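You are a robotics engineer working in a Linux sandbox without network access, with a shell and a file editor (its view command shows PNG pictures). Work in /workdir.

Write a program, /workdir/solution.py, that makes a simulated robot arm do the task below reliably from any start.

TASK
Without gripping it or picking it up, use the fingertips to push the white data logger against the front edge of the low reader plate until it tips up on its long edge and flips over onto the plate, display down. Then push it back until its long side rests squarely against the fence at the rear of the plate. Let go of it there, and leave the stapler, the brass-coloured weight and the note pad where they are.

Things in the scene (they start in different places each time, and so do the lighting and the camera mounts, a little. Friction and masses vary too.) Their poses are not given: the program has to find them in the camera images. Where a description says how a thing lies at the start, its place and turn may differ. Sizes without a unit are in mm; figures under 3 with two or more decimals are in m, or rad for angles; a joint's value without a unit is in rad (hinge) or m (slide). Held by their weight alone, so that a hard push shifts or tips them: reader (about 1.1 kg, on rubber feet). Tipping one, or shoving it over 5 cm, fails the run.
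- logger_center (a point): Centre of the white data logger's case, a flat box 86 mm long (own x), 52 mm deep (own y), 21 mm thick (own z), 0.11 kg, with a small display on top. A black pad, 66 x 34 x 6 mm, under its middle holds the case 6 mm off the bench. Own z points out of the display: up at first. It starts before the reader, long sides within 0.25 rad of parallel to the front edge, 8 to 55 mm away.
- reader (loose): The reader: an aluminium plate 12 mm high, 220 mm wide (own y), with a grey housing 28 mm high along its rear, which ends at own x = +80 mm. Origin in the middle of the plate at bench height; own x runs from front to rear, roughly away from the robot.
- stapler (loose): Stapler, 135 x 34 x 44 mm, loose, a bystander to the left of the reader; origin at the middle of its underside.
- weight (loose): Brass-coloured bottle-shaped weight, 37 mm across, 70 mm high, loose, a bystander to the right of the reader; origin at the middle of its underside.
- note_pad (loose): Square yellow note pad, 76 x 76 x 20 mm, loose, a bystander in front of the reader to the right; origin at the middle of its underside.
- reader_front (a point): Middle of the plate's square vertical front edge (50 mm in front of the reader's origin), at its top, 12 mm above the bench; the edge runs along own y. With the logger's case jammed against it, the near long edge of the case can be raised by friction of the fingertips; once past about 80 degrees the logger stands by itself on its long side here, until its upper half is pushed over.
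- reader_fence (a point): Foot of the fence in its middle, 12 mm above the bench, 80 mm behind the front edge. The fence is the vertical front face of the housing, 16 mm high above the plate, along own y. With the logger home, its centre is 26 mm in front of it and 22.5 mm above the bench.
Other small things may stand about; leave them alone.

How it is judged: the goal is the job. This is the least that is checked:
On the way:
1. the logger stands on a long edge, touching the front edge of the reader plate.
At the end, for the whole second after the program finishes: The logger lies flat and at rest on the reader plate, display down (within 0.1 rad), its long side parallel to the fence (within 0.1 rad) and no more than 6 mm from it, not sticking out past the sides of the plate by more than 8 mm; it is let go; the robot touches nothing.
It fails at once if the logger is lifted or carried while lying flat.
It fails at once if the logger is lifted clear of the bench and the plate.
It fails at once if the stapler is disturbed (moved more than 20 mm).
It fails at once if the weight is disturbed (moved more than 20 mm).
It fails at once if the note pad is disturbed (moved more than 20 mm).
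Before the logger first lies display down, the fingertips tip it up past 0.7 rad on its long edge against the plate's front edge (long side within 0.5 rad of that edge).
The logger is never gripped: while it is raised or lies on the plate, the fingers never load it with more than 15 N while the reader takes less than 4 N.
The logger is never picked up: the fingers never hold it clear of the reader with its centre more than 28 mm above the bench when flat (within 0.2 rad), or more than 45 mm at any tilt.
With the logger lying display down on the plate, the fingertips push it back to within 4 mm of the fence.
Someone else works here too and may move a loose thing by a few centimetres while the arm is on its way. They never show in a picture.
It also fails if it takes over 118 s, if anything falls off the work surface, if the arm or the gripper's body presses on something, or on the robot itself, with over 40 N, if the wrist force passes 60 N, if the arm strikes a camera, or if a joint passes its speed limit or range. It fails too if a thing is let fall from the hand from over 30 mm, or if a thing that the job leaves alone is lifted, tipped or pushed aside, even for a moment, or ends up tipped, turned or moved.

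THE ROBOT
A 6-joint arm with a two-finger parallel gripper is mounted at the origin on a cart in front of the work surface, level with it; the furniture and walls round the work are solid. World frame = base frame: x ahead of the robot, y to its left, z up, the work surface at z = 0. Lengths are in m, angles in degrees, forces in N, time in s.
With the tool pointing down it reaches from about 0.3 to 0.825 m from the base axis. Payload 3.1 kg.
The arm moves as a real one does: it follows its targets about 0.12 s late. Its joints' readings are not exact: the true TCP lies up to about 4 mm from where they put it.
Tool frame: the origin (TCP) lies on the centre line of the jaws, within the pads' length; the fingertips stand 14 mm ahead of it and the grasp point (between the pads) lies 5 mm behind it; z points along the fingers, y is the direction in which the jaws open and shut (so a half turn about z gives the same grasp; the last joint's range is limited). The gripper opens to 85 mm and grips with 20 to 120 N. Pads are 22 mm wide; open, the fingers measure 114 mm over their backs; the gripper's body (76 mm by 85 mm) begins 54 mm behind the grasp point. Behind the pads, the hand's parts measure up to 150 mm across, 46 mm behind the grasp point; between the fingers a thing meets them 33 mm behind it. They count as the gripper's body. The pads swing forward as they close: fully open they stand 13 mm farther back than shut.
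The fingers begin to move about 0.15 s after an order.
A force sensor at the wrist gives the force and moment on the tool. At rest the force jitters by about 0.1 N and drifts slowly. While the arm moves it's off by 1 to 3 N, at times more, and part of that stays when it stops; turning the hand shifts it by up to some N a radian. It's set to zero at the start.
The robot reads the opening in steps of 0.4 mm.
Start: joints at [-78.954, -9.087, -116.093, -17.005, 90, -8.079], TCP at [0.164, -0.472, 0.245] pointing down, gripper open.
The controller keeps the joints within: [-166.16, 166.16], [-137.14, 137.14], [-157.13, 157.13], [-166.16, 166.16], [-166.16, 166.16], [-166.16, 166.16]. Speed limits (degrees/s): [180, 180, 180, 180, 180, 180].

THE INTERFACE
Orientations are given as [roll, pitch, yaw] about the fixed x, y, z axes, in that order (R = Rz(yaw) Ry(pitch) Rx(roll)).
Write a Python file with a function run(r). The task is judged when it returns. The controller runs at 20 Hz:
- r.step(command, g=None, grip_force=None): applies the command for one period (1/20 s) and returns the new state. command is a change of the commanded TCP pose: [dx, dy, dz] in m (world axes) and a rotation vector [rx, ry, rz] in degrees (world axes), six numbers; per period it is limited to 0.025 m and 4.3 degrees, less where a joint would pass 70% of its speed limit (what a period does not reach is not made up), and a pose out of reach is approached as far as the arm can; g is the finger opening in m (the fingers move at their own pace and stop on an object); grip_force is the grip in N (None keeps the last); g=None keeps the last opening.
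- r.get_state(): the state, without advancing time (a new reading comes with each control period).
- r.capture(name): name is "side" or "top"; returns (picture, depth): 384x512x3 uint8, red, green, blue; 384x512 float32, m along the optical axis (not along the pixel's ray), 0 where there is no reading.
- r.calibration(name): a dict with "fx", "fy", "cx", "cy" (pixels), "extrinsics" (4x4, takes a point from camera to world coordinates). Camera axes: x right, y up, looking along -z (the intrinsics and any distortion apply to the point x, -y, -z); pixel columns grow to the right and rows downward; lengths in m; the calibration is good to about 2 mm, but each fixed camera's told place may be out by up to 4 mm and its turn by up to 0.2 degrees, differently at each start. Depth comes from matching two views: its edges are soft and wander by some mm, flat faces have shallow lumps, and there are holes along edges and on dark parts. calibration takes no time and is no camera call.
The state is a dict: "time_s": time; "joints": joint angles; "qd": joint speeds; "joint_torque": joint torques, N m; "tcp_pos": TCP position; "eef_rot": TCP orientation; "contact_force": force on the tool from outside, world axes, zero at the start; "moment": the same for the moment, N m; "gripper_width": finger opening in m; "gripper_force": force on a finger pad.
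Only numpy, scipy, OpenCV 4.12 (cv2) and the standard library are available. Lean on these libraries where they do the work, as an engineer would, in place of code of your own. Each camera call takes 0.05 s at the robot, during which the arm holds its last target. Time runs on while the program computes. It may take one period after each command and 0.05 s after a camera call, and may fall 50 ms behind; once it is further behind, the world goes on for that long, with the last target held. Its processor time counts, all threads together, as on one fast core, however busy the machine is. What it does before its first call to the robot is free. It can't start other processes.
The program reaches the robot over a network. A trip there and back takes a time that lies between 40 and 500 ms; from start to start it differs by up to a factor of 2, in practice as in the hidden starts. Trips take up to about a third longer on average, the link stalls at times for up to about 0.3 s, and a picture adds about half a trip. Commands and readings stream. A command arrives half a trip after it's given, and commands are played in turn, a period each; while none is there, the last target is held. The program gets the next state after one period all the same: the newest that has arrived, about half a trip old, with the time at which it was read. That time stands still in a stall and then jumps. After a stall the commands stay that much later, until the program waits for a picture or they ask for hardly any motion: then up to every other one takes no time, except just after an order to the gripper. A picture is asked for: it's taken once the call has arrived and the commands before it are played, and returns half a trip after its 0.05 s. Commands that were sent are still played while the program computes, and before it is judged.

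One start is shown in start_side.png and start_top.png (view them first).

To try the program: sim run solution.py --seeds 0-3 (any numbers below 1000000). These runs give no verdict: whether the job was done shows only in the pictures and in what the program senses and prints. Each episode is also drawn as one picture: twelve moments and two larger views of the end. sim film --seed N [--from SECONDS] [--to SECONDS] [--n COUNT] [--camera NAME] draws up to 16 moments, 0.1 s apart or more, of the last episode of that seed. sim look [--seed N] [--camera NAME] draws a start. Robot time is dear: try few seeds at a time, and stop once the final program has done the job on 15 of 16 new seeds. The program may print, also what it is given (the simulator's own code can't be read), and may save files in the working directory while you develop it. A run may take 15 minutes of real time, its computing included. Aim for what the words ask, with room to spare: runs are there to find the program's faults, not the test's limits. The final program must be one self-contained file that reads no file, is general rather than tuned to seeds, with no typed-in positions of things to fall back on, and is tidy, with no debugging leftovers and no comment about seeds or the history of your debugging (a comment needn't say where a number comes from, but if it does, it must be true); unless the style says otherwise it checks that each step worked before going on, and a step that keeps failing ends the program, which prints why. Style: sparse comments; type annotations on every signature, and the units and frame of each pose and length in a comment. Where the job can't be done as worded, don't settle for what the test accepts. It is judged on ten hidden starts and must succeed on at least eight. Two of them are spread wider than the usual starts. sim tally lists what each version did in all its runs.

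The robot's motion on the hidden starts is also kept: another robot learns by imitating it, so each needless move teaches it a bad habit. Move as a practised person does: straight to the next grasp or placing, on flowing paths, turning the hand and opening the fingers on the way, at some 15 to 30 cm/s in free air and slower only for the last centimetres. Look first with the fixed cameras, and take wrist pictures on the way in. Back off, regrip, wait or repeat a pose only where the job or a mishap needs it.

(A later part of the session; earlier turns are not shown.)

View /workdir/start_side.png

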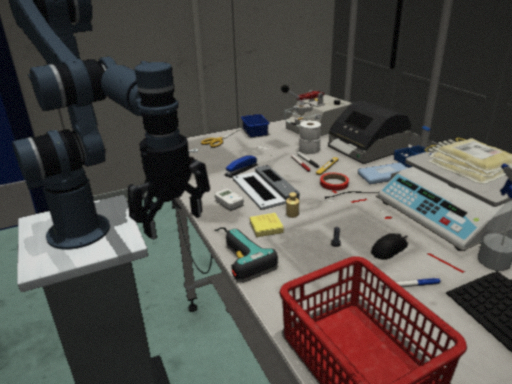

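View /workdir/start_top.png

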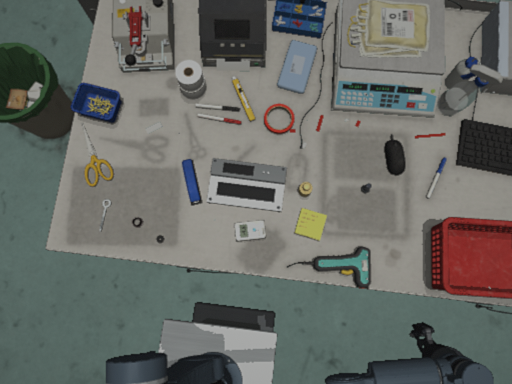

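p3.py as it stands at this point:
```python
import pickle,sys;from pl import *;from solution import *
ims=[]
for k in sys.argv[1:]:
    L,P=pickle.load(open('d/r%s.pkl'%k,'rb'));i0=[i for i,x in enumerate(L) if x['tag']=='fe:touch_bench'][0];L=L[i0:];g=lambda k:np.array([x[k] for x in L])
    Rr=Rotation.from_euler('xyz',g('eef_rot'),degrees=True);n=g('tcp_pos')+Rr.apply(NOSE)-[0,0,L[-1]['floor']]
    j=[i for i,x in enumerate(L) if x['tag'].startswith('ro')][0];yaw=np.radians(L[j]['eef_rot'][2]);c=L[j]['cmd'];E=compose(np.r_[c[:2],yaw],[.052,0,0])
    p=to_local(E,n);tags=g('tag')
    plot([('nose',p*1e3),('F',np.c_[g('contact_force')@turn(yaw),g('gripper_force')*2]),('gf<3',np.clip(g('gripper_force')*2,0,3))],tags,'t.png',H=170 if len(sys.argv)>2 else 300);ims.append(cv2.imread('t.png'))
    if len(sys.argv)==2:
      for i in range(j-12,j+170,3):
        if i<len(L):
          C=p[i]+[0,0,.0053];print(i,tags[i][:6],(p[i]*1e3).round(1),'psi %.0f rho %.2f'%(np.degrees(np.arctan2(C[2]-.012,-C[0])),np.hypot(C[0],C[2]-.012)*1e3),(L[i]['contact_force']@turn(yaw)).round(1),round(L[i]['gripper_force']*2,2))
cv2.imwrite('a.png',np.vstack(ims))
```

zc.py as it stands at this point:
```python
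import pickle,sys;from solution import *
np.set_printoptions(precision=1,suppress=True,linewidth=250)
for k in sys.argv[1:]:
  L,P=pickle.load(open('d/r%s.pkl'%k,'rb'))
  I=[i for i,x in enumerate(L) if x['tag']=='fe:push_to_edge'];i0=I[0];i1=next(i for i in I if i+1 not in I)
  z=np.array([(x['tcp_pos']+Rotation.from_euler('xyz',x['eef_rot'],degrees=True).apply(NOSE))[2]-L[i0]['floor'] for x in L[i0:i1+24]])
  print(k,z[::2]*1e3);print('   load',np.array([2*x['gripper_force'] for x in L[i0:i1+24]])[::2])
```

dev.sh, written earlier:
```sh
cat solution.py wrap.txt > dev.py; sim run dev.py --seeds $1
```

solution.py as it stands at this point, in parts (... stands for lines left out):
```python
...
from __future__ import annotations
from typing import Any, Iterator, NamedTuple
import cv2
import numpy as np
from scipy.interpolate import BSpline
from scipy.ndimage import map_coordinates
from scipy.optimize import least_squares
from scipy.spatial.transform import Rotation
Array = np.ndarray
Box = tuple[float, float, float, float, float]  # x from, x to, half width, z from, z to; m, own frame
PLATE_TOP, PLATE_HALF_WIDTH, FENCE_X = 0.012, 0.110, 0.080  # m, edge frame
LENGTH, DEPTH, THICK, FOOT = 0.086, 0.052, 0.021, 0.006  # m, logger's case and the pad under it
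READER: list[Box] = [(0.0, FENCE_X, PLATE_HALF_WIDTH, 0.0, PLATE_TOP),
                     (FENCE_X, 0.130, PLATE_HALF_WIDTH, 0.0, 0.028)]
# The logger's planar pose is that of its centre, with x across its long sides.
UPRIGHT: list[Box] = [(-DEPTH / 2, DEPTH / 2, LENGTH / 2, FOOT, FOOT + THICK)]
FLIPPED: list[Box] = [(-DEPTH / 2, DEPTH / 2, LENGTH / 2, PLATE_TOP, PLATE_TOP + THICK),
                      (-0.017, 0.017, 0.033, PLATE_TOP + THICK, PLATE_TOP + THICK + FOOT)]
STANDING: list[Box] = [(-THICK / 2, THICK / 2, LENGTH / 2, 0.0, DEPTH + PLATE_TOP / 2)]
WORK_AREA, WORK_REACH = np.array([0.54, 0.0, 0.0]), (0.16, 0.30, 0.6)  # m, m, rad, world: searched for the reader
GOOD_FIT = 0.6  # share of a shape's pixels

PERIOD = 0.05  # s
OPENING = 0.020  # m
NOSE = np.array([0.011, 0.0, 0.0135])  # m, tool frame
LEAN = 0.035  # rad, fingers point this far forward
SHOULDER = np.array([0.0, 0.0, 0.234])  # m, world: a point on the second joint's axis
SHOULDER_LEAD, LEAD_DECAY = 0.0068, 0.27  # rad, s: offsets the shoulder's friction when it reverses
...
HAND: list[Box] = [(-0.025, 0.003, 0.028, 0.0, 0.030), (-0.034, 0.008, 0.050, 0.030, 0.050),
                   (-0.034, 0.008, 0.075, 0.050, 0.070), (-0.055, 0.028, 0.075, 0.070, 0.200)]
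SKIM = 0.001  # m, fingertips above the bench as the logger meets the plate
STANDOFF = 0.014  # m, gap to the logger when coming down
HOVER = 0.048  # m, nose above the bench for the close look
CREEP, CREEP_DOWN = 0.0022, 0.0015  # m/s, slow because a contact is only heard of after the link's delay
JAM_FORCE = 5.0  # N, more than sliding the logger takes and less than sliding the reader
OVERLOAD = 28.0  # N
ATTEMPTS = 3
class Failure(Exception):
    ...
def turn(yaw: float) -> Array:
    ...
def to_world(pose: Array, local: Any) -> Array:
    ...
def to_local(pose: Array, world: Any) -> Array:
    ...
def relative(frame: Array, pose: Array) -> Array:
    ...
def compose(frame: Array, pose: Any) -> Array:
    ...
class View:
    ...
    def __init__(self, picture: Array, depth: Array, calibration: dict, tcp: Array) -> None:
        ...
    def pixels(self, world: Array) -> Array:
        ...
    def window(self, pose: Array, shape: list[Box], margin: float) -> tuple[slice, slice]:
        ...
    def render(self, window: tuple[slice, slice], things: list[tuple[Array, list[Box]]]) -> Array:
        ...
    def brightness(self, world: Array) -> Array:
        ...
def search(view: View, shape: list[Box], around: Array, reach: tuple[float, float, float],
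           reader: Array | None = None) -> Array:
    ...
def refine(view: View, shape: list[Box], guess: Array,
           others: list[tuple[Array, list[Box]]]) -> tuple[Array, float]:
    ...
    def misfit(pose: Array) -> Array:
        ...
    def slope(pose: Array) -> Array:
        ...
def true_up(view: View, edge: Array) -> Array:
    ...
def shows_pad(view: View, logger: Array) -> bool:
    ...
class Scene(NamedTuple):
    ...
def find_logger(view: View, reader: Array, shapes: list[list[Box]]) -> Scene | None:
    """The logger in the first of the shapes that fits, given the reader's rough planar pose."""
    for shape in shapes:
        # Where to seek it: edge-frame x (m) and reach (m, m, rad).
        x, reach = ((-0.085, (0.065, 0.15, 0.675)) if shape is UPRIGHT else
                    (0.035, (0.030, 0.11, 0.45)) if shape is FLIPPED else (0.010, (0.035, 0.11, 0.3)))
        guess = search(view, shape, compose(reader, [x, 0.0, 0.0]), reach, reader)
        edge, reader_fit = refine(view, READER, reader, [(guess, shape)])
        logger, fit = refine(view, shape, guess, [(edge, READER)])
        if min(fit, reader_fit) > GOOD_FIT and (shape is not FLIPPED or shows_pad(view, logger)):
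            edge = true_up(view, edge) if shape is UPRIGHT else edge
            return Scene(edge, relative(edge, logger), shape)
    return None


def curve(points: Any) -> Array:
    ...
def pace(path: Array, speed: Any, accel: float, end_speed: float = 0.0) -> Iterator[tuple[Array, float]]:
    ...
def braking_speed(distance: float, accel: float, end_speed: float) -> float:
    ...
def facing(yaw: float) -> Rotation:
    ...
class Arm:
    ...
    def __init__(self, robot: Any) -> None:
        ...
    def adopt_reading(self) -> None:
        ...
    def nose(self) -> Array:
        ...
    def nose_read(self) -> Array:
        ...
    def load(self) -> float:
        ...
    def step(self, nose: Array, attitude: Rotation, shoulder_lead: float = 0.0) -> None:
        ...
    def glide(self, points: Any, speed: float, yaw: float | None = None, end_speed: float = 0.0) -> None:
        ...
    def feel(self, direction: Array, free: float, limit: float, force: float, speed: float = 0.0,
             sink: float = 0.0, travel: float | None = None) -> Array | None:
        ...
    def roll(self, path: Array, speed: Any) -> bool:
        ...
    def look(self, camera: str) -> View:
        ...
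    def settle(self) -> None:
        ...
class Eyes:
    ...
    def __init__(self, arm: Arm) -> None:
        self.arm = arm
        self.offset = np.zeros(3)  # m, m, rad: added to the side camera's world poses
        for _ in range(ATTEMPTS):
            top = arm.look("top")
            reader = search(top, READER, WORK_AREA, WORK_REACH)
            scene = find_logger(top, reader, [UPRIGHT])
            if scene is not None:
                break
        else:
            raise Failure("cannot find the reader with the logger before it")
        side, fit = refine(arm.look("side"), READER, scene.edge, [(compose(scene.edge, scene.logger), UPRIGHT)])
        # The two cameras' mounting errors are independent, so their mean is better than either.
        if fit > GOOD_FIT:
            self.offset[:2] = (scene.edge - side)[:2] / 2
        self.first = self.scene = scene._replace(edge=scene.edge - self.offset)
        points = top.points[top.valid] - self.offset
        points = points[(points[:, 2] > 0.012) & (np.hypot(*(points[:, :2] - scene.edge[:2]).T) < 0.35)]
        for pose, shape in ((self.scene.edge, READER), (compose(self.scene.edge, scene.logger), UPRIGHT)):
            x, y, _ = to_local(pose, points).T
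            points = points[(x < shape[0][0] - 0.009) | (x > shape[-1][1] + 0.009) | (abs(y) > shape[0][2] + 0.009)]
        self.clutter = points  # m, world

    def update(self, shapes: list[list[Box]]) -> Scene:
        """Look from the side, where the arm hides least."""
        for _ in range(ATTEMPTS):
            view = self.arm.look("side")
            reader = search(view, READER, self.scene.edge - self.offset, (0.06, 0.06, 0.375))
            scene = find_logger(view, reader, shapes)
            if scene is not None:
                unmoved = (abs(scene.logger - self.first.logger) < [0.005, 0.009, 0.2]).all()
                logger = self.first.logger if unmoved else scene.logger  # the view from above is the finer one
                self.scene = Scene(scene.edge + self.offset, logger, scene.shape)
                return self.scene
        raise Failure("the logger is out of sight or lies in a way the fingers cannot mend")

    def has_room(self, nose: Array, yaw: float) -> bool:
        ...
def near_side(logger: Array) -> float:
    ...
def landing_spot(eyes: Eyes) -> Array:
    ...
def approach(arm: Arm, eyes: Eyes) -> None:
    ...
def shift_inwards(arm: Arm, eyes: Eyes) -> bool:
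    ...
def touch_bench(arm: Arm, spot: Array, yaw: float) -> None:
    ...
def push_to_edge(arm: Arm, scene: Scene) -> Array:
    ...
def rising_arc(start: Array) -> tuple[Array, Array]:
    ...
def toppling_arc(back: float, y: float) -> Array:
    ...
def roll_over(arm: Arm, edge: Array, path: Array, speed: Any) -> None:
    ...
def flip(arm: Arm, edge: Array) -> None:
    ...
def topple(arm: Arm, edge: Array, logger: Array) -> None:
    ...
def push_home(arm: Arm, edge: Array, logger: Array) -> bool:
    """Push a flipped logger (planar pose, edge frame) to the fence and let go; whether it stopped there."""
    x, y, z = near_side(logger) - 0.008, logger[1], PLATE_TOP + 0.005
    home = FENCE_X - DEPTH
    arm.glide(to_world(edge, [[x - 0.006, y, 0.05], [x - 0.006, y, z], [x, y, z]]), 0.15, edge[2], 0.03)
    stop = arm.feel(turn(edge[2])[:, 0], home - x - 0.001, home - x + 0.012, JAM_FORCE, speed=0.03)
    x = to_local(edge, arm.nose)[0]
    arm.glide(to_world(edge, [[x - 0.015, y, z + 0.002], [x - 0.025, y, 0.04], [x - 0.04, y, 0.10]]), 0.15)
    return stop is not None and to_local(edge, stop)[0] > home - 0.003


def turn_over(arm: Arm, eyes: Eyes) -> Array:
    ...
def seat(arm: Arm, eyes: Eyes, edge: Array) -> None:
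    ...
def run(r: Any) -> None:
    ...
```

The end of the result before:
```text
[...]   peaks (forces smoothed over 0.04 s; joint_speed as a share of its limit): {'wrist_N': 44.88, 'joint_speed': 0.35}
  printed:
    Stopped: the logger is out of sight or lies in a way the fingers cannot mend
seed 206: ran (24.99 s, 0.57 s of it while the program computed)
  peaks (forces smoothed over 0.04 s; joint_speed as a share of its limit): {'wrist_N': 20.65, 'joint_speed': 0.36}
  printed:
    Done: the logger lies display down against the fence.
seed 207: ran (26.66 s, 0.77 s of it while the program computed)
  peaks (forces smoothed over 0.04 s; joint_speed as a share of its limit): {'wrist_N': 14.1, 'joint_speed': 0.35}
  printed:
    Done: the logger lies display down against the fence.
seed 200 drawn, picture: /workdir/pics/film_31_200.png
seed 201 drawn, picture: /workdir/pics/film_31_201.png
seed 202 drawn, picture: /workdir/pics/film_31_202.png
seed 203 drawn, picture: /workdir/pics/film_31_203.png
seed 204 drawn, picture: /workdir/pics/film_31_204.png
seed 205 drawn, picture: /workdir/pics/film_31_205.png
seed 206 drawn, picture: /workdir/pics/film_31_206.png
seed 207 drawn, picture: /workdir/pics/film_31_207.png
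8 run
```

```bash
cd /workdir; sh dev.sh 205; k=$(ls -t d | head -1 | tr -dc '0-9\n'); python3 p3.py $k; python3 zc.py $k; python3 - $k <<'E'
import pickle,sys;from solution import *
L,P=pickle.load(open('d/r%s.pkl'%sys.argv[1],'rb'));r=[]
for n,a,c,t,i in [P[0],P[2],P[3],P[-1]]:
    v=View(*a,c,t);e=P[2][3]+[.08,0,0];e[2]=0.01;u,w=v.pixels(e[None])[0].astype(int)
    r.append(cv2.resize(a[0][w-40:w+40,u-55:u+55,::-1],None,fx=4,fy=4,interpolation=cv2.INTER_CUBIC))
cv2.imwrite('b.png',np.hstack(r))
E
```

View /workdir/a.png

View /workdir/b.png

```text
seed 205: ran (39.13 s, 1.19 s of it while the program computed)
  peaks (forces smoothed over 0.04 s; joint_speed as a share of its limit): {'wrist_N': 20.8, 'joint_speed': 0.32}
  printed:
    t3.6 U edge [ 0.5653 -0.1166 -0.1275] moved [-0.3463 -1.633  -6.3786] logger [ -59.7465  -21.9594 -192.594 ] was [ -59.7465  -21.9594 -192.594 ]
    floor -0.9 touch-cam 1.4
    t19.7 F edge [ 0.5658 -0.1169 -0.1339] moved [ 0.4821 -0.2347 -6.3901] logger [ 42.9962 -19.1162   0.782 ] was [ -59.7465  -21.9594 -192.594 ]
    home True
    t25.1 F edge [ 0.5621 -0.0738 -0.3584] moved [  -9.3727   42.2069 -224.5366] logger [   89.1172   -34.209  -1361.6068] was [ 42.9962 -19.1162   0.782 ]
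    home True
    t32.5 F edge [ 0.5644 -0.075  -0.3103] moved [ 2.6081 -0.3348 48.103 ] logger [ 72.4963 -47.6152 269.7265] was [   89.1172   -34.209  -1361.6068]
    home True
    t35.6 F edge [ 0.5676 -0.1209 -0.1081] moved [ 16.9919 -42.7183 202.2076] logger [ 57.64   -16.7158 -20.4095] was [ 72.4963 -47.6152 269.7265]
    Done: the logger lies display down against the fence.
    log 49772
seed 205 drawn, picture: /workdir/pics/film_32_205.png
1 run
131 fe:pus [-54.6  -0.8   0.7] psi -6 rho 54.94 [-0.5  0.1 -0.4] 0.37
134 fe:pus [-54.3  -0.8   0.7] psi -6 rho 54.60 [-0.5 -0.1 -0.4] 0.47
137 fe:pus [-54.1  -0.8   0.6] psi -6 rho 54.48 [-1.5 -0.3  0.3] 1.54
140 fe:pus [-53.9  -1.    0.6] psi -6 rho 54.28 [-3.9 -0.1  2. ] 3.69
143 ro:rol [-53.8  -1.1   0.5] psi -7 rho 54.19 [-6.8  0.6  4.4] 6.54
146 ro:rol [-53.8  -1.1   0.4] psi -7 rho 54.12 [-10.3   0.7   7.3] 9.99
149 ro:rol [-53.7  -1.1   0.2] psi -7 rho 54.11 [-11.9   1.1   8. ] 11.52
152 ro:rol [-53.6  -1.1   0.2] psi -7 rho 53.98 [-11.8   0.7   8.1] 11.59
155 ro:rol [-53.7  -1.    0. ] psi -7 rho 54.08 [-4.5  0.1  2.1] 4.39
158 ro:rol [-53.8  -1.    1.5] psi -6 rho 54.03 [-3.6 -0.1 -0.9] 3.56
161 ro:rol [-53.7  -1.1   4. ] psi -3 rho 53.80 [-7.   0.6 -0.2] 7.04
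164 ro:rol [-53.7  -1.1   6.2] psi -1 rho 53.72 [-6.9  0.5 -0.6] 6.84
167 ro:rol [-53.7  -1.    8.2] psi 2 rho 53.70 [-6.1 -0.3  0.1] 5.89
170 ro:rol [-53.6  -1.    9.7] psi 3 rho 53.70 [-4.7 -0.2 -0.1] 4.78
173 ro:rol [-53.4  -1.1  11.3] psi 5 rho 53.57 [-5.9  0.3 -0. ] 6.06
176 ro:rol [-52.9  -1.1  14.5] psi 8 rho 53.45 [-6.7  0.3  0.3] 6.37
179 ro:rol [-52.5  -1.1  16.3] psi 10 rho 53.38 [-6.5  0.2  1.2] 6.62
182 ro:rol [-51.8  -1.1  19.2] psi 14 rho 53.25 [-7.   0.4  1.3] 6.85
185 ro:rol [-51.2  -1.1  21.2] psi 16 rho 53.18 [-7.6  0.3  1.8] 6.93
188 ro:rol [-50.1  -1.1  24. ] psi 19 rho 53.06 [-7.1  0.5  2.3] 6.98
191 ro:rol [-50.   -1.1  24.3] psi 19 rho 53.04 [-7.4  0.6  2.5] 6.97
194 ro:rol [-48.3  -1.1  28.3] psi 24 rho 52.88 [-6.5  0.5  2.9] 6.71
197 ro:rol [-47.2  -1.2  30.2] psi 26 rho 52.76 [-6.8  0.5  3.3] 6.68
200 ro:rol [-45.8  -1.2  32.8] psi 30 rho 52.69 [-5.8  1.1  2.5] 5.37
203 ro:rol [-44.5  -1.2  34.7] psi 32 rho 52.61 [-4.6  0.7  2.4] 4.58
206 ro:rol [-42.9  -1.1  37.1] psi 35 rho 52.60 [-3.1  0.8  1.5] 2.82
209 ro:rol [-41.6  -1.   39. ] psi 38 rho 52.65 [-1.6 -0.   0.4] 1.39
212 ro:rol [-39.2  -0.8  42. ] psi 42 rho 52.74 [-0.7 -0.2  0.2] 0.33
215 ro:rol [-38.   -0.8  43.2] psi 44 rho 52.73 [-0.5  0.  -0.1] 0.25
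218 ro:rol [-35.3  -0.7  45.8] psi 48 rho 52.67 [-0.4 -0.   0.3] 0.18
221 ro:rol [-33.2  -0.6  47.5] psi 51 rho 52.62 [-0.3  0.3  0.4] 0.15
224 ro:rol [-31.   -0.6  49.2] psi 54 rho 52.60 [-0.1 -0.   0.1] 0.14
227 ro:rol [-27.9  -0.7  51.6] psi 58 rho 52.88 [-0.1 -0.4  1. ] 0.11
230 ro:rol [-22.9  -0.7  53.5] psi 64 rho 52.09 [-0.8  0.   0.2] 0.14
233 ro:rol [-19.9  -0.6  54.3] psi 67 rho 51.62 [-0.6  0.4  0.3] 0.09
236 ro:rol [-16.6  -0.6  55.2] psi 71 rho 51.30 [ 0.   0.2 -0.6] 0.04
239 ro:rol [-14.1  -0.6  55.8] psi 74 rho 51.12 [ 0.1  0.3 -0.5] 0.01
242 ro:rol [-12.   -0.6  56.4] psi 76 rho 51.14 [-0.1 -0.2 -0.2] 0.0
245 ro:rol [-10.   -0.6  56.9] psi 79 rho 51.21 [0.3 0.4 0.1] 0.0
248 ro:rol [-7.8 -0.7 57.3] psi 81 rho 51.23 [0. 0. 0.] 0.32
251 ro:rol [-5.6 -0.7 57.9] psi 84 rho 51.48 [0.2 0.1 0.4] 0.27
254 ro:rol [-3.7 -0.7 58.7] psi 86 rho 52.15 [-0.3 -0.1 -0.3] 0.14
257 ro:rol [-2.5 -0.7 59.3] psi 87 rho 52.69 [-0.3  0.5 -0.4] 0.13
260 ro:rol [-0.9 -0.7 60.1] psi 89 rho 53.42 [-0.5  0.1 -0.3] 0.12
263 ro:rol [ 3.  -0.9 61.7] psi 93 rho 55.12 [-0.3  0.1 -0.2] 0.09
266 ro:rol [ 6.4 -0.8 62.9] psi 97 rho 56.60 [-0.2  0.   0.7] 0.06
269 ro:rol [10.6 -0.8 64. ] psi 100 rho 58.29 [0.3 0.4 0.5] 0.03
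272 gl:rol [15.  -0.8 64.9] psi 104 rho 60.09 [ 0.3 -0.6  0.3] 0.01
275 gl:rol [18.3 -0.8 65.4] psi 107 rho 61.48 [ 0.1 -0.  -0. ] 0.0
278 gl:rol [24.5 -0.8 65.8] psi 113 rho 64.00 [ 0.1  0.3 -0.2] 0.0
281 gl:rol [26.9 -0.8 65.8] psi 114 rho 64.89 [ 0.1 -0.6 -0.5] 0.0
284 gl:rol [26.5 -0.6 65.7] psi 114 rho 64.65 [-0.4  0.4 -1.5] 0.0
287 gl:pus [-14.2  -0.9  75.7] psi 78 rho 70.43 [0.  0.  0.1] 0.0
290 gl:pus [-14.2  -1.   75.7] psi 78 rho 70.42 [ 0.1 -0.   0.1] 0.0
293 gl:pus [-14.1  -1.   75.7] psi 78 rho 70.46 [-0.   0.1 -0. ] 0.0
296 gl:pus [-12.9  -1.1  73.7] psi 79 rho 68.23 [ 0.9  0.3 -0.2] 0.0
299 gl:pus [-8.9 -1.2 60.7] psi 81 rho 54.71 [ 0.6 -0.3 -0.4] 0.0
302 fe:pus [-2.6  0.  37.1] psi 85 rho 30.48 [ 0.1  0.4 -0.7] 0.0
305 fe:pus [ 0.8  0.5 23.2] psi 93 rho 16.48 [ 0.4 -0.4  0.6] 0.0
308 fe:pus [ 4.6  1.1 17.4] psi 113 rho 11.66 [-0.9  0.3 -0. ] 0.0
311 fe:pus [13.2  1.5 18.2] psi 139 rho 17.52 [-0.7  0.   1.5] 1.26
49772 [-0.1 -0.1 -0.1  0.1  1.1  2.   4.1  3.3  2.8  1.4  1.3  0.9  0.8  0.6  0.6  0.6  0.6  0.6  0.6  0.6  0.7  0.7  0.7  0.7  0.7  0.7  0.7  0.7  0.7  0.7  0.7  0.7  0.7  0.7  0.7  0.7  0.7  0.7  0.7  0.7  0.7  0.7  0.7  0.6  0.6  0.6  0.6  0.5  0.4
  0.2  0.2  0.2  0.2  0.1  1.5  3.2  4.8  6.2]
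   load [ 7.8  6.8  6.6  0.   0.   0.   0.   0.   0.   0.5  0.5  0.6  0.6  0.8  0.6  0.4  0.4  0.4  0.4  0.4  0.4  0.4  0.4  0.4  0.4  0.4  0.4  0.4  0.4  0.4  0.4  0.4  0.4  0.4  0.4  0.4  0.4  0.4  0.4  0.4  0.4  0.4  0.5  1.2  2.2  3.7  5.4  7.7 10.
 10.  13.  11.6 11.   1.8  3.6  6.3  7.1  6.8]
```

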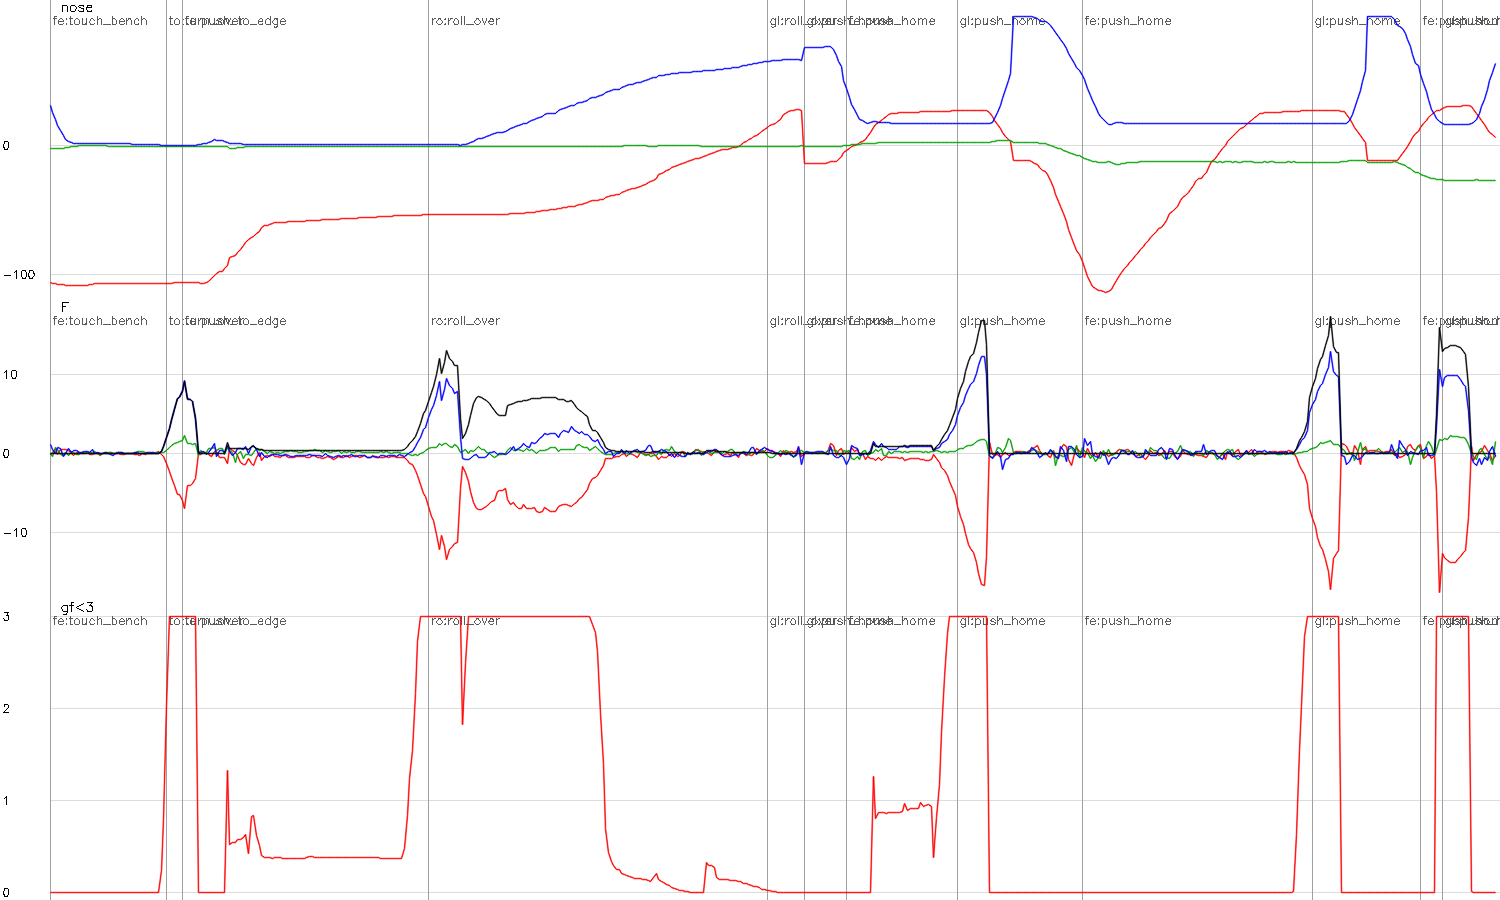

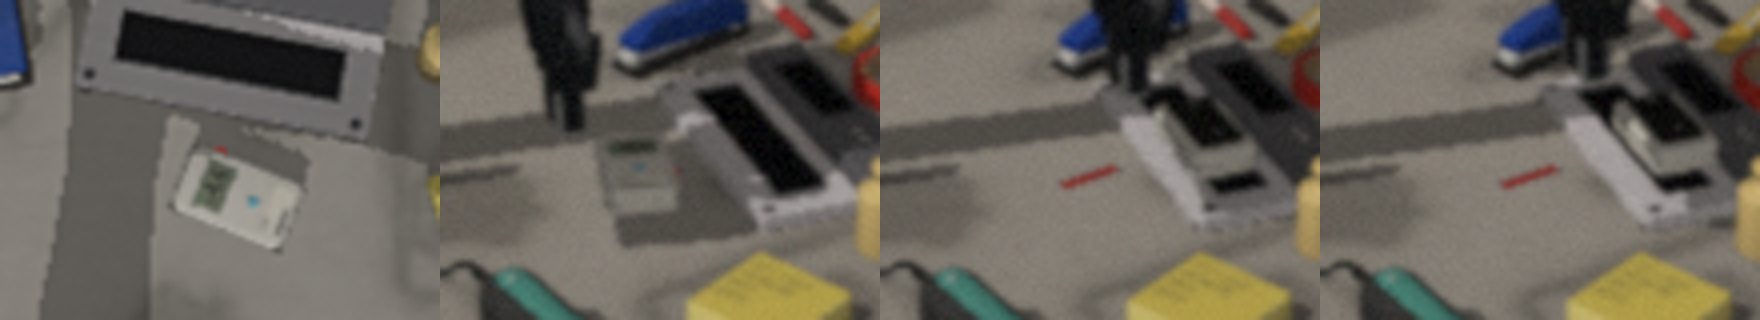

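```bash
cd /workdir; python3 - <<'E'
s=open('solution.py').read()
s=s.replace("GOOD_FIT = 0.6","GOOD_FIT = 0.72")
s=s.replace('''        if min(fit, reader_fit) > GOOD_FIT and (shape is not FLIPPED or shows_pad(view, logger)):
''','''        plausible = (abs(relative(edge, logger) - [x, 0.0, 0.0]) < np.array(reach) + [0.004, 0.004, 0.1]).all()
        if min(fit, reader_fit) > GOOD_FIT and plausible and (shape is not FLIPPED or shows_pad(view, logger)):
''')
s=s.replace('''        for _ in range(ATTEMPTS):
            view = self.arm.look("side")
            reader = search(view, READER, self.scene.edge - self.offset, (0.06, 0.06, 0.375))
''','''        for attempt in range(ATTEMPTS):
            view, reader = self.arm.look("side"), self.scene.edge - self.offset
            # Once the hand is at work the reader stays put, and a logger on it could mislead a wide search.
            if self.scene is self.first or attempt == ATTEMPTS - 1:
                reader = search(view, READER, reader, (0.06, 0.06, 0.375))
''')
s=s.replace('''    x, y, z = near_side(logger) - 0.008, logger[1], PLATE_TOP + 0.005
    home = FENCE_X - DEPTH
''','''    home = FENCE_X - DEPTH
    x, y, z = min(near_side(logger), home) - 0.008, logger[1], PLATE_TOP + 0.005
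''')
open('solution.py','w').write(s)
E
cat > st.py <<'E'
import pickle,glob,solution;from solution import *
np.set_printoptions(precision=3,suppress=True,linewidth=200)
rng=np.random.default_rng(0);fits=[];_r=solution.refine
def rf(*a):
    o=_r(*a);fits.append(o[1]);return o
solution.refine=rf
for f in sorted(glob.glob('d/r*')):
    L,P=pickle.load(open(f,'rb'));V=[View(*p[1],p[2],p[3]) for p in P];fits.clear()
    t=find_logger(V[0],search(V[0],READER,WORK_AREA,WORK_REACH),[UPRIGHT]);base=find_logger(V[2],t.edge,[UPRIGHT]);bad=0
    for k in range(25):
        v=V[1+k%2];s=find_logger(v,search(v,READER,base.edge+rng.uniform(-1,1,3)*[.045,.045,.25],(.06,.06,.375)),[UPRIGHT])
        if s is None or (abs(s.edge-base.edge)>[.004,.007,.015]).any() or (abs(s.logger-base.logger)>[.005,.009,.2]).any():bad+=1;print('  ',k,s and (s.edge-base.edge,s.logger-base.logger))
    m=min(fits);e=base.edge;out=[]
    for v in V[3:]:
        fits.clear();s=find_logger(v,e,[FLIPPED,UPRIGHT,STANDING]);e=s.edge;out.append('%s %s %.2f'%('UFS'[[UPRIGHT,FLIPPED,STANDING].index(s.shape)],s.logger,min(fits[-2:])))
    print(f,'bad',bad,'minfit %.2f'%m,out)
E
OMP_NUM_THREADS=1 python3 st.py
```

```text
d/r38524.pkl bad 0 minfit 0.92 ['F [ 0.042 -0.023  0.114] 0.96', 'F [ 0.055 -0.025  0.046] 0.96']
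d/r40402.pkl bad 0 minfit 0.85 ['F [0.04  0.011 0.018] 0.89', 'F [0.055 0.012 0.029] 0.90']
d/r47606.pkl bad 0 minfit 0.89 ['F [ 0.043  0.025 -0.045] 0.87', 'F [ 0.054  0.031 -0.01 ] 0.87']
d/r48959.pkl bad 0 minfit 0.88 ['F [ 0.039 -0.03  -0.002] 0.93', 'F [ 0.053 -0.029  0.025] 0.94']
d/r49772.pkl bad 0 minfit 0.91 ['F [ 0.042 -0.018 -0.032] 0.87', 'F [ 0.043 -0.016 -0.003] 0.85', 'F [ 0.055 -0.018  0.008] 0.88', 'F [ 0.057 -0.018  0.071] 0.88', 'F [ 0.056 -0.019  0.075] 0.88', 'F [ 0.056 -0.019  0.015] 0.89', 'F [ 0.057 -0.019 -0.004] 0.85']
d/r53104.pkl bad 0 minfit 0.87 ['F [0.043 0.044 0.037] 0.95', 'F [0.057 0.043 0.026] 0.96']
   2 (array([ 0.001,  0.005, -0.004]), array([-0.002, -0.009, -0.011]))
   4 (array([ 0.001,  0.004, -0.002]), array([-0.002, -0.009, -0.024]))
   8 (array([ 0.001,  0.005, -0.003]), array([-0.002, -0.011, -0.046]))
   10 (array([ 0.001,  0.005, -0.   ]), array([-0.001, -0.01 , -0.063]))
   12 (array([ 0.001,  0.005, -0.004]), array([-0.001, -0.011, -0.057]))
   16 (array([ 0.001,  0.005, -0.002]), array([-0.002, -0.01 , -0.024]))
   17 (array([ 0.001,  0.004, -0.003]), array([-0.001, -0.01 , -0.   ]))
   18 (array([ 0.   ,  0.004, -0.002]), array([-0.001, -0.009, -0.051]))
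   20 (array([ 0.001,  0.005, -0.003]), array([-0.001, -0.01 , -0.047]))
   24 (array([ 0.001,  0.005, -0.001]), array([-0.001, -0.009, -0.013]))
d/r56970.pkl bad 10 minfit 0.85 ['F [ 0.041  0.027 -0.008] 0.84', 'F [ 0.054  0.028 -0.073] 0.87']
d/r57631.pkl bad 0 minfit 0.91 ['F [ 0.042 -0.014  0.036] 0.89', 'F [ 0.054 -0.014  0.016] 0.88', 'F [ 0.053 -0.017  0.012] 0.89', 'F [ 0.055 -0.017  0.05 ] 0.91']
d/r58358.pkl bad 0 minfit 0.93 ['F [ 0.04  -0.025 -0.085] 0.91', 'F [ 0.054 -0.027  0.032] 0.93']
d/r70202.pkl bad 0 minfit 0.90 ['U [-0.045  0.018  0.157] 0.92', 'F [0.041 0.014 0.057] 0.89', 'F [0.055 0.013 0.012] 0.90']
d/r72452.pkl bad 0 minfit 0.90 ['F [ 0.043  0.003 -0.005] 0.85', 'F [ 0.056  0.004 -0.004] 0.89']
d/r72454.pkl bad 0 minfit 0.83 ['F [0.043 0.003 0.074] 0.92', 'F [0.054 0.003 0.052] 0.90']
d/r74232.pkl bad 0 minfit 0.92 ['U [-0.03   0.001 -0.059] 0.92', 'S [0.003 0.001 0.06 ] 0.74', 'F [ 0.042 -0.002  0.002] 0.89', 'F [ 0.055 -0.001 -0.02 ] 0.88']
d/r77230.pkl bad 0 minfit 0.87 ['F [ 0.041  0.004 -0.005] 0.91', 'F [ 0.054  0.005 -0.007] 0.89']
```

```bash
cd /workdir; python3 - <<'E'
s=open('solution.py').read()
s=s.replace("STANDING: list[Box] = [(-THICK / 2, THICK / 2, LENGTH / 2, 0.0, DEPTH + PLATE_TOP / 2)]","""STANDING: list[Box] = [(-THICK / 2, THICK / 2, LENGTH / 2, PLATE_TOP, PLATE_TOP + DEPTH),
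                       (-THICK / 2 - FOOT, -THICK / 2, 0.033, PLATE_TOP + 0.009, PLATE_TOP + 0.043)]""")
open('solution.py','w').write(s)
E
sed -i 's/range(25)/range(1)/' st.py; python3 st.py | grep "'S"; sim run solution.py --seeds 300-307 | grep -v -e drawn -e printed
```

```text
d/r74232.pkl bad 0 minfit 0.92 ['U [-0.03   0.001 -0.059] 0.92', 'S [0.005 0.002 0.047] 0.88', 'F [ 0.041 -0.002  0.006] 0.89', 'F [ 0.055 -0.001 -0.016] 0.88']
seed 300: ran (25.65 s, 0.74 s of it while the program computed)
  peaks (forces smoothed over 0.04 s; joint_speed as a share of its limit): {'wrist_N': 19.06, 'joint_speed': 0.37}
    Done: the logger lies display down against the fence.
seed 301: ran (28.53 s, 0.74 s of it while the program computed)
  peaks (forces smoothed over 0.04 s; joint_speed as a share of its limit): {'wrist_N': 15.26, 'joint_speed': 0.34}
    Done: the logger lies display down against the fence.
seed 302: ran (26.52 s, 0.54 s of it while the program computed)
  peaks (forces smoothed over 0.04 s; joint_speed as a share of its limit): {'wrist_N': 24.82, 'joint_speed': 0.37}
    Done: the logger lies display down against the fence.
seed 303: ran (26.11 s, 0.5 s of it while the program computed)
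  peaks (forces smoothed over 0.04 s; joint_speed as a share of its limit): {'wrist_N': 23.33, 'joint_speed': 0.38}
    Done: the logger lies display down against the fence.
seed 304: ran (28.25 s, 0.51 s of it while the program computed)
  peaks (forces smoothed over 0.04 s; joint_speed as a share of its limit): {'wrist_N': 15.87, 'joint_speed': 0.35}
    Done: the logger lies display down against the fence.
seed 305: ran (25.86 s, 0.49 s of it while the program computed)
  peaks (forces smoothed over 0.04 s; joint_speed as a share of its limit): {'wrist_N': 20.28, 'joint_speed': 0.38}
    Done: the logger lies display down against the fence.
seed 306: ran (25.35 s, 0.54 s of it while the program computed)
  peaks (forces smoothed over 0.04 s; joint_speed as a share of its limit): {'wrist_N': 15.4, 'joint_speed': 0.33}
    Done: the logger lies display down against the fence.
seed 307: ran (26.41 s, 0.41 s of it while the program computed)
  peaks (forces smoothed over 0.04 s; joint_speed as a share of its limit): {'wrist_N': 16.2, 'joint_speed': 0.37}
    Done: the logger lies display down against the fence.
8 run
```

```bash
cd /workdir; sim run solution.py --seeds 308-315 | grep -v -e drawn -e printed; sim tally | tail -5; python3 - <<'E'
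import cv2,glob,numpy as np
ims=[cv2.resize(cv2.imread(glob.glob('pics/film_*_%d.png'%s)[0])[825:935,820:970],None,fx=3,fy=3,interpolation=cv2.INTER_CUBIC) for s in range(300,316)]
cv2.imwrite('a.png',np.vstack([np.hstack(ims[i:i+4]) for i in(0,4,8,12)]))
E
```

View /workdir/a.png

```text
seed 308: ran (27.1 s, 0.65 s of it while the program computed)
  peaks (forces smoothed over 0.04 s; joint_speed as a share of its limit): {'wrist_N': 18.23, 'joint_speed': 0.43}
    Done: the logger lies display down against the fence.
seed 309: ran (26.35 s, 0.52 s of it while the program computed)
  peaks (forces smoothed over 0.04 s; joint_speed as a share of its limit): {'wrist_N': 19.22, 'joint_speed': 0.36}
    Done: the logger lies display down against the fence.
seed 310: ran (26.84 s, 0.4 s of it while the program computed)
  peaks (forces smoothed over 0.04 s; joint_speed as a share of its limit): {'wrist_N': 24.35, 'joint_speed': 0.35}
    Done: the logger lies display down against the fence.
seed 311: ran (26.42 s, 0.46 s of it while the program computed)
  peaks (forces smoothed over 0.04 s; joint_speed as a share of its limit): {'wrist_N': 15.8, 'joint_speed': 0.38}
    Done: the logger lies display down against the fence.
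seed 312: ran (29.37 s, 0.41 s of it while the program computed)
  peaks (forces smoothed over 0.04 s; joint_speed as a share of its limit): {'wrist_N': 34.65, 'joint_speed': 0.36}
    Done: the logger lies display down against the fence.
seed 313: ran (25.77 s, 0.38 s of it while the program computed)
  peaks (forces smoothed over 0.04 s; joint_speed as a share of its limit): {'wrist_N': 20.65, 'joint_speed': 0.39}
    Done: the logger lies display down against the fence.
seed 314: ran (26.43 s, 0.58 s of it while the program computed)
  peaks (forces smoothed over 0.04 s; joint_speed as a share of its limit): {'wrist_N': 22.27, 'joint_speed': 0.36}
    Done: the logger lies display down against the fence.
seed 315: ran (24.02 s, 0.56 s of it while the program computed)
  peaks (forces smoothed over 0.04 s; joint_speed as a share of its limit): {'wrist_N': 19.62, 'joint_speed': 0.4}
    Done: the logger lies display down against the fence.
8 run
version 9, dev.py: 8 runs, on seeds 100-107; peak wrist force 33 N, highest fall 5 mm, largest shift of a thing to be left alone 0 mm
version 10, fc.py: 1 runs, on seeds 100; peak wrist force 37 N, highest fall 5 mm, largest shift of a thing to be left alone 0 mm
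version 11, solution.py: 8 runs, on seeds 200-207; peak wrist force 45 N, highest fall 5 mm, largest shift of a thing to be left alone 0 mm
version 12, dev.py: 1 runs, on seeds 205; peak wrist force 21 N, highest fall 5 mm, largest shift of a thing to be left alone 0 mm
version 13, solution.py as it stands: 16 runs, on seeds 300-315; peak wrist force 35 N, highest fall 5 mm, largest shift of a thing to be left alone 0 mm
```

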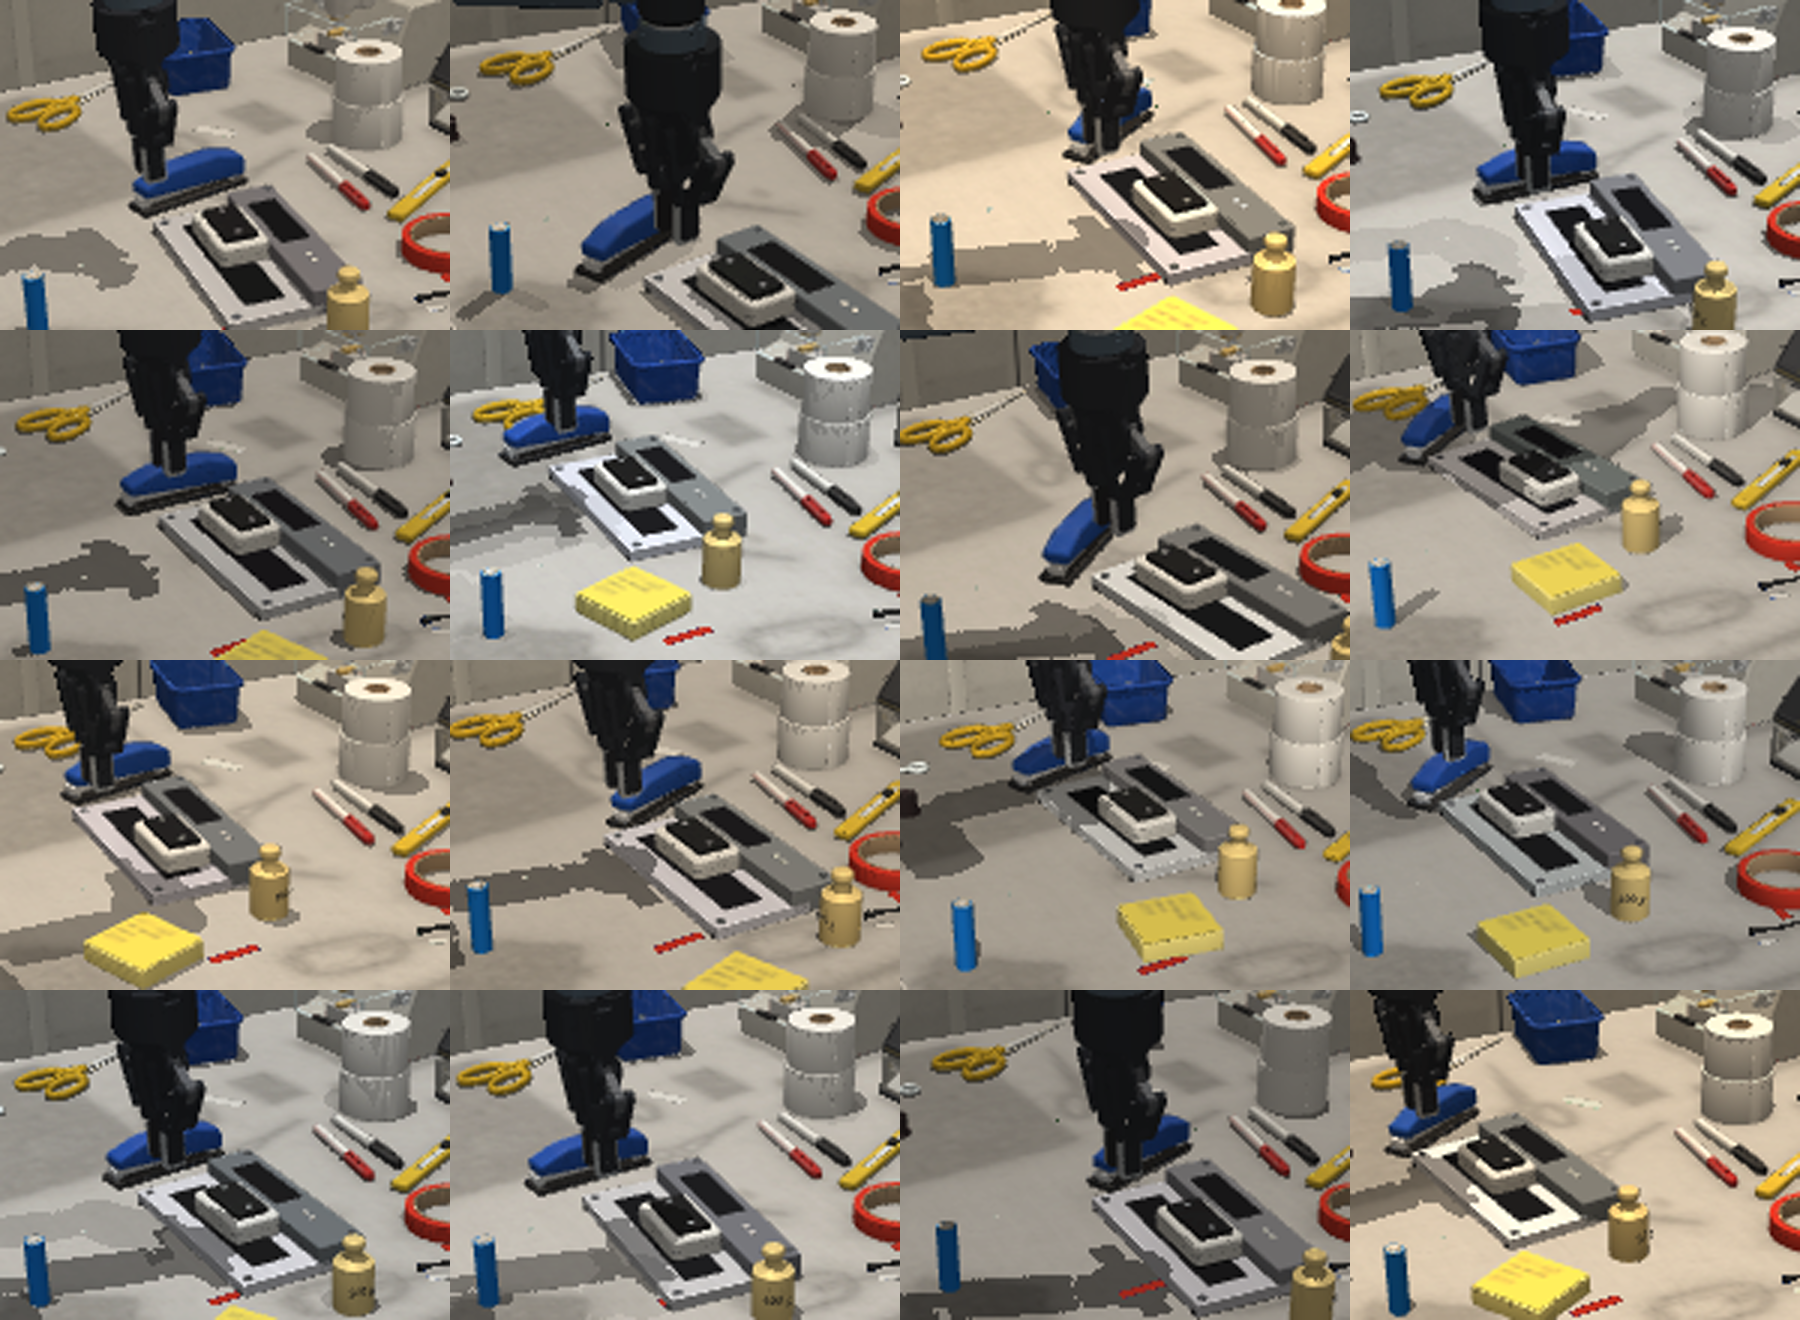

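```bash
cd /workdir; f=$(sim film --seed 306 --from 14.5 --to 19.5 --n 12 --camera side | grep -o '/workdir/.*png'); python3 - $f <<'E'
import cv2,sys,numpy as np,ast
a=cv2.imread(sys.argv[1]);print(a.shape);w=a.shape[1]//4;h=w*3//4
T=[a[r*h:(r+1)*h,c*w:(c+1)*w] for r in range(3) for c in range(4)]
T=[cv2.resize(t[int(.38*h):int(.58*h),int(.42*w):int(.6*w)],(400,333),interpolation=cv2.INTER_CUBIC) for t in T]
cv2.imwrite('a.png',np.vstack([np.hstack(T[i:i+4]) for i in(0,4,8)]))
for n in ast.walk(ast.parse(open('solution.py').read())):
    if isinstance(n,ast.FunctionDef):assert n.returns and all(x.annotation or x.arg=='self' for x in n.args.args),n.name
E
grep -n -i -e seed -e 'open(' -e 'print(' solution.py; wc -l solution.py
```

View /workdir/a.png

```text
(675, 1200, 3)
590:        print("Stopped:", failure)
592:        print("Done: the logger lies display down against the fence.")
592 solution.py
```

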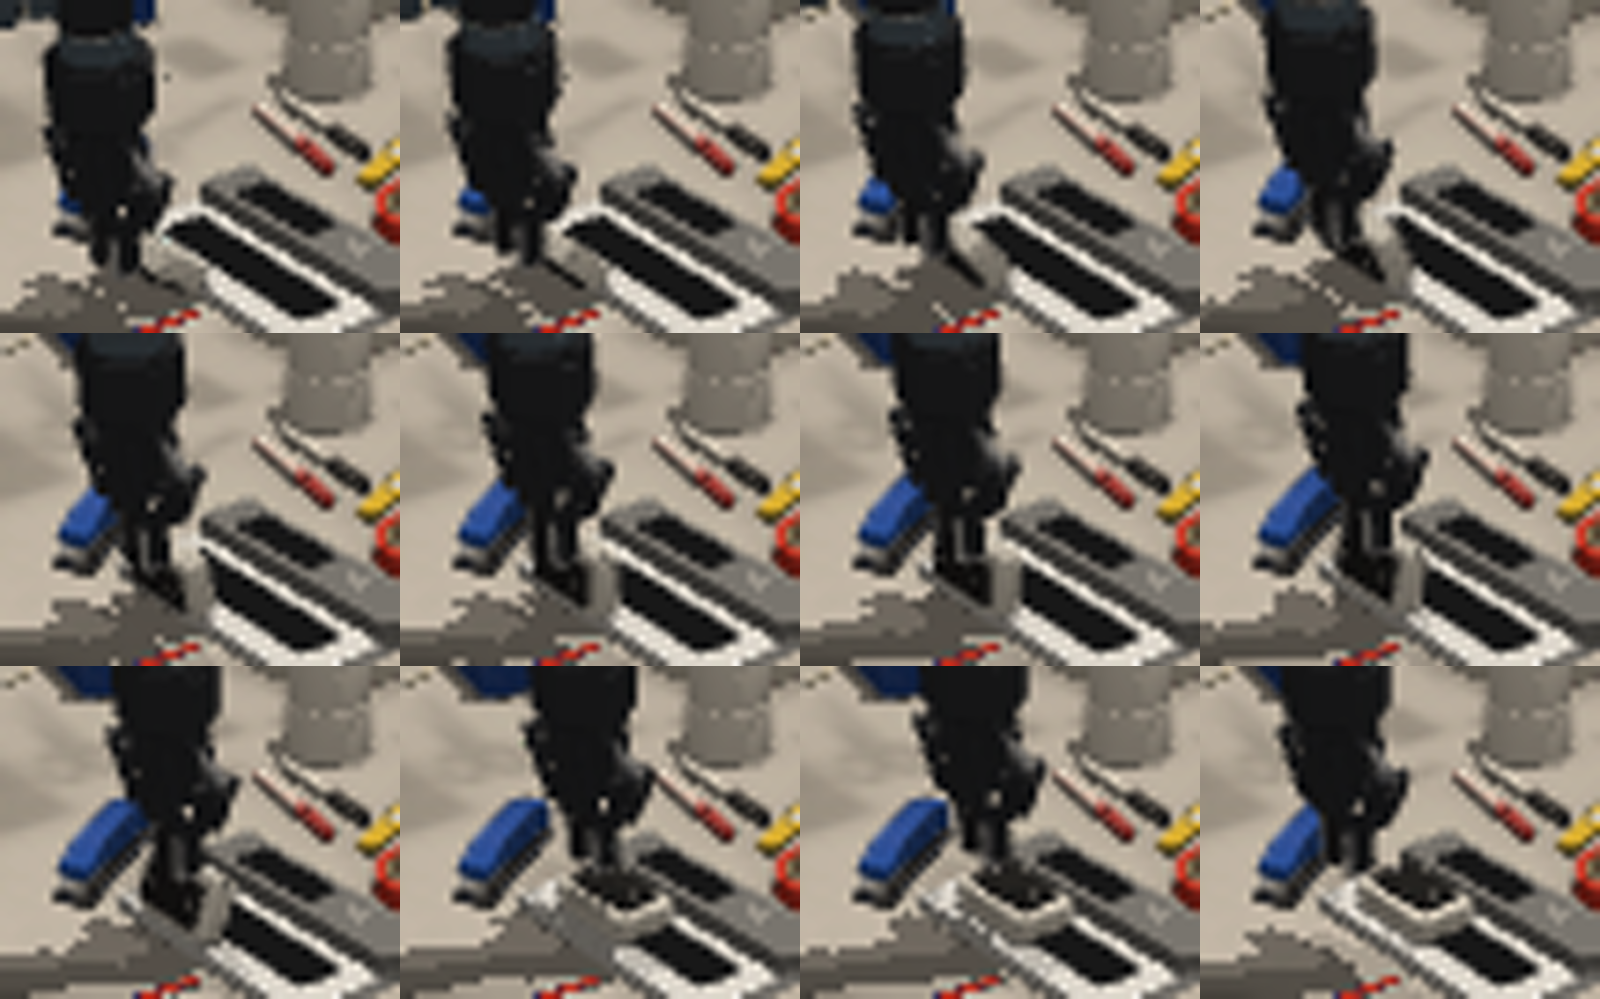

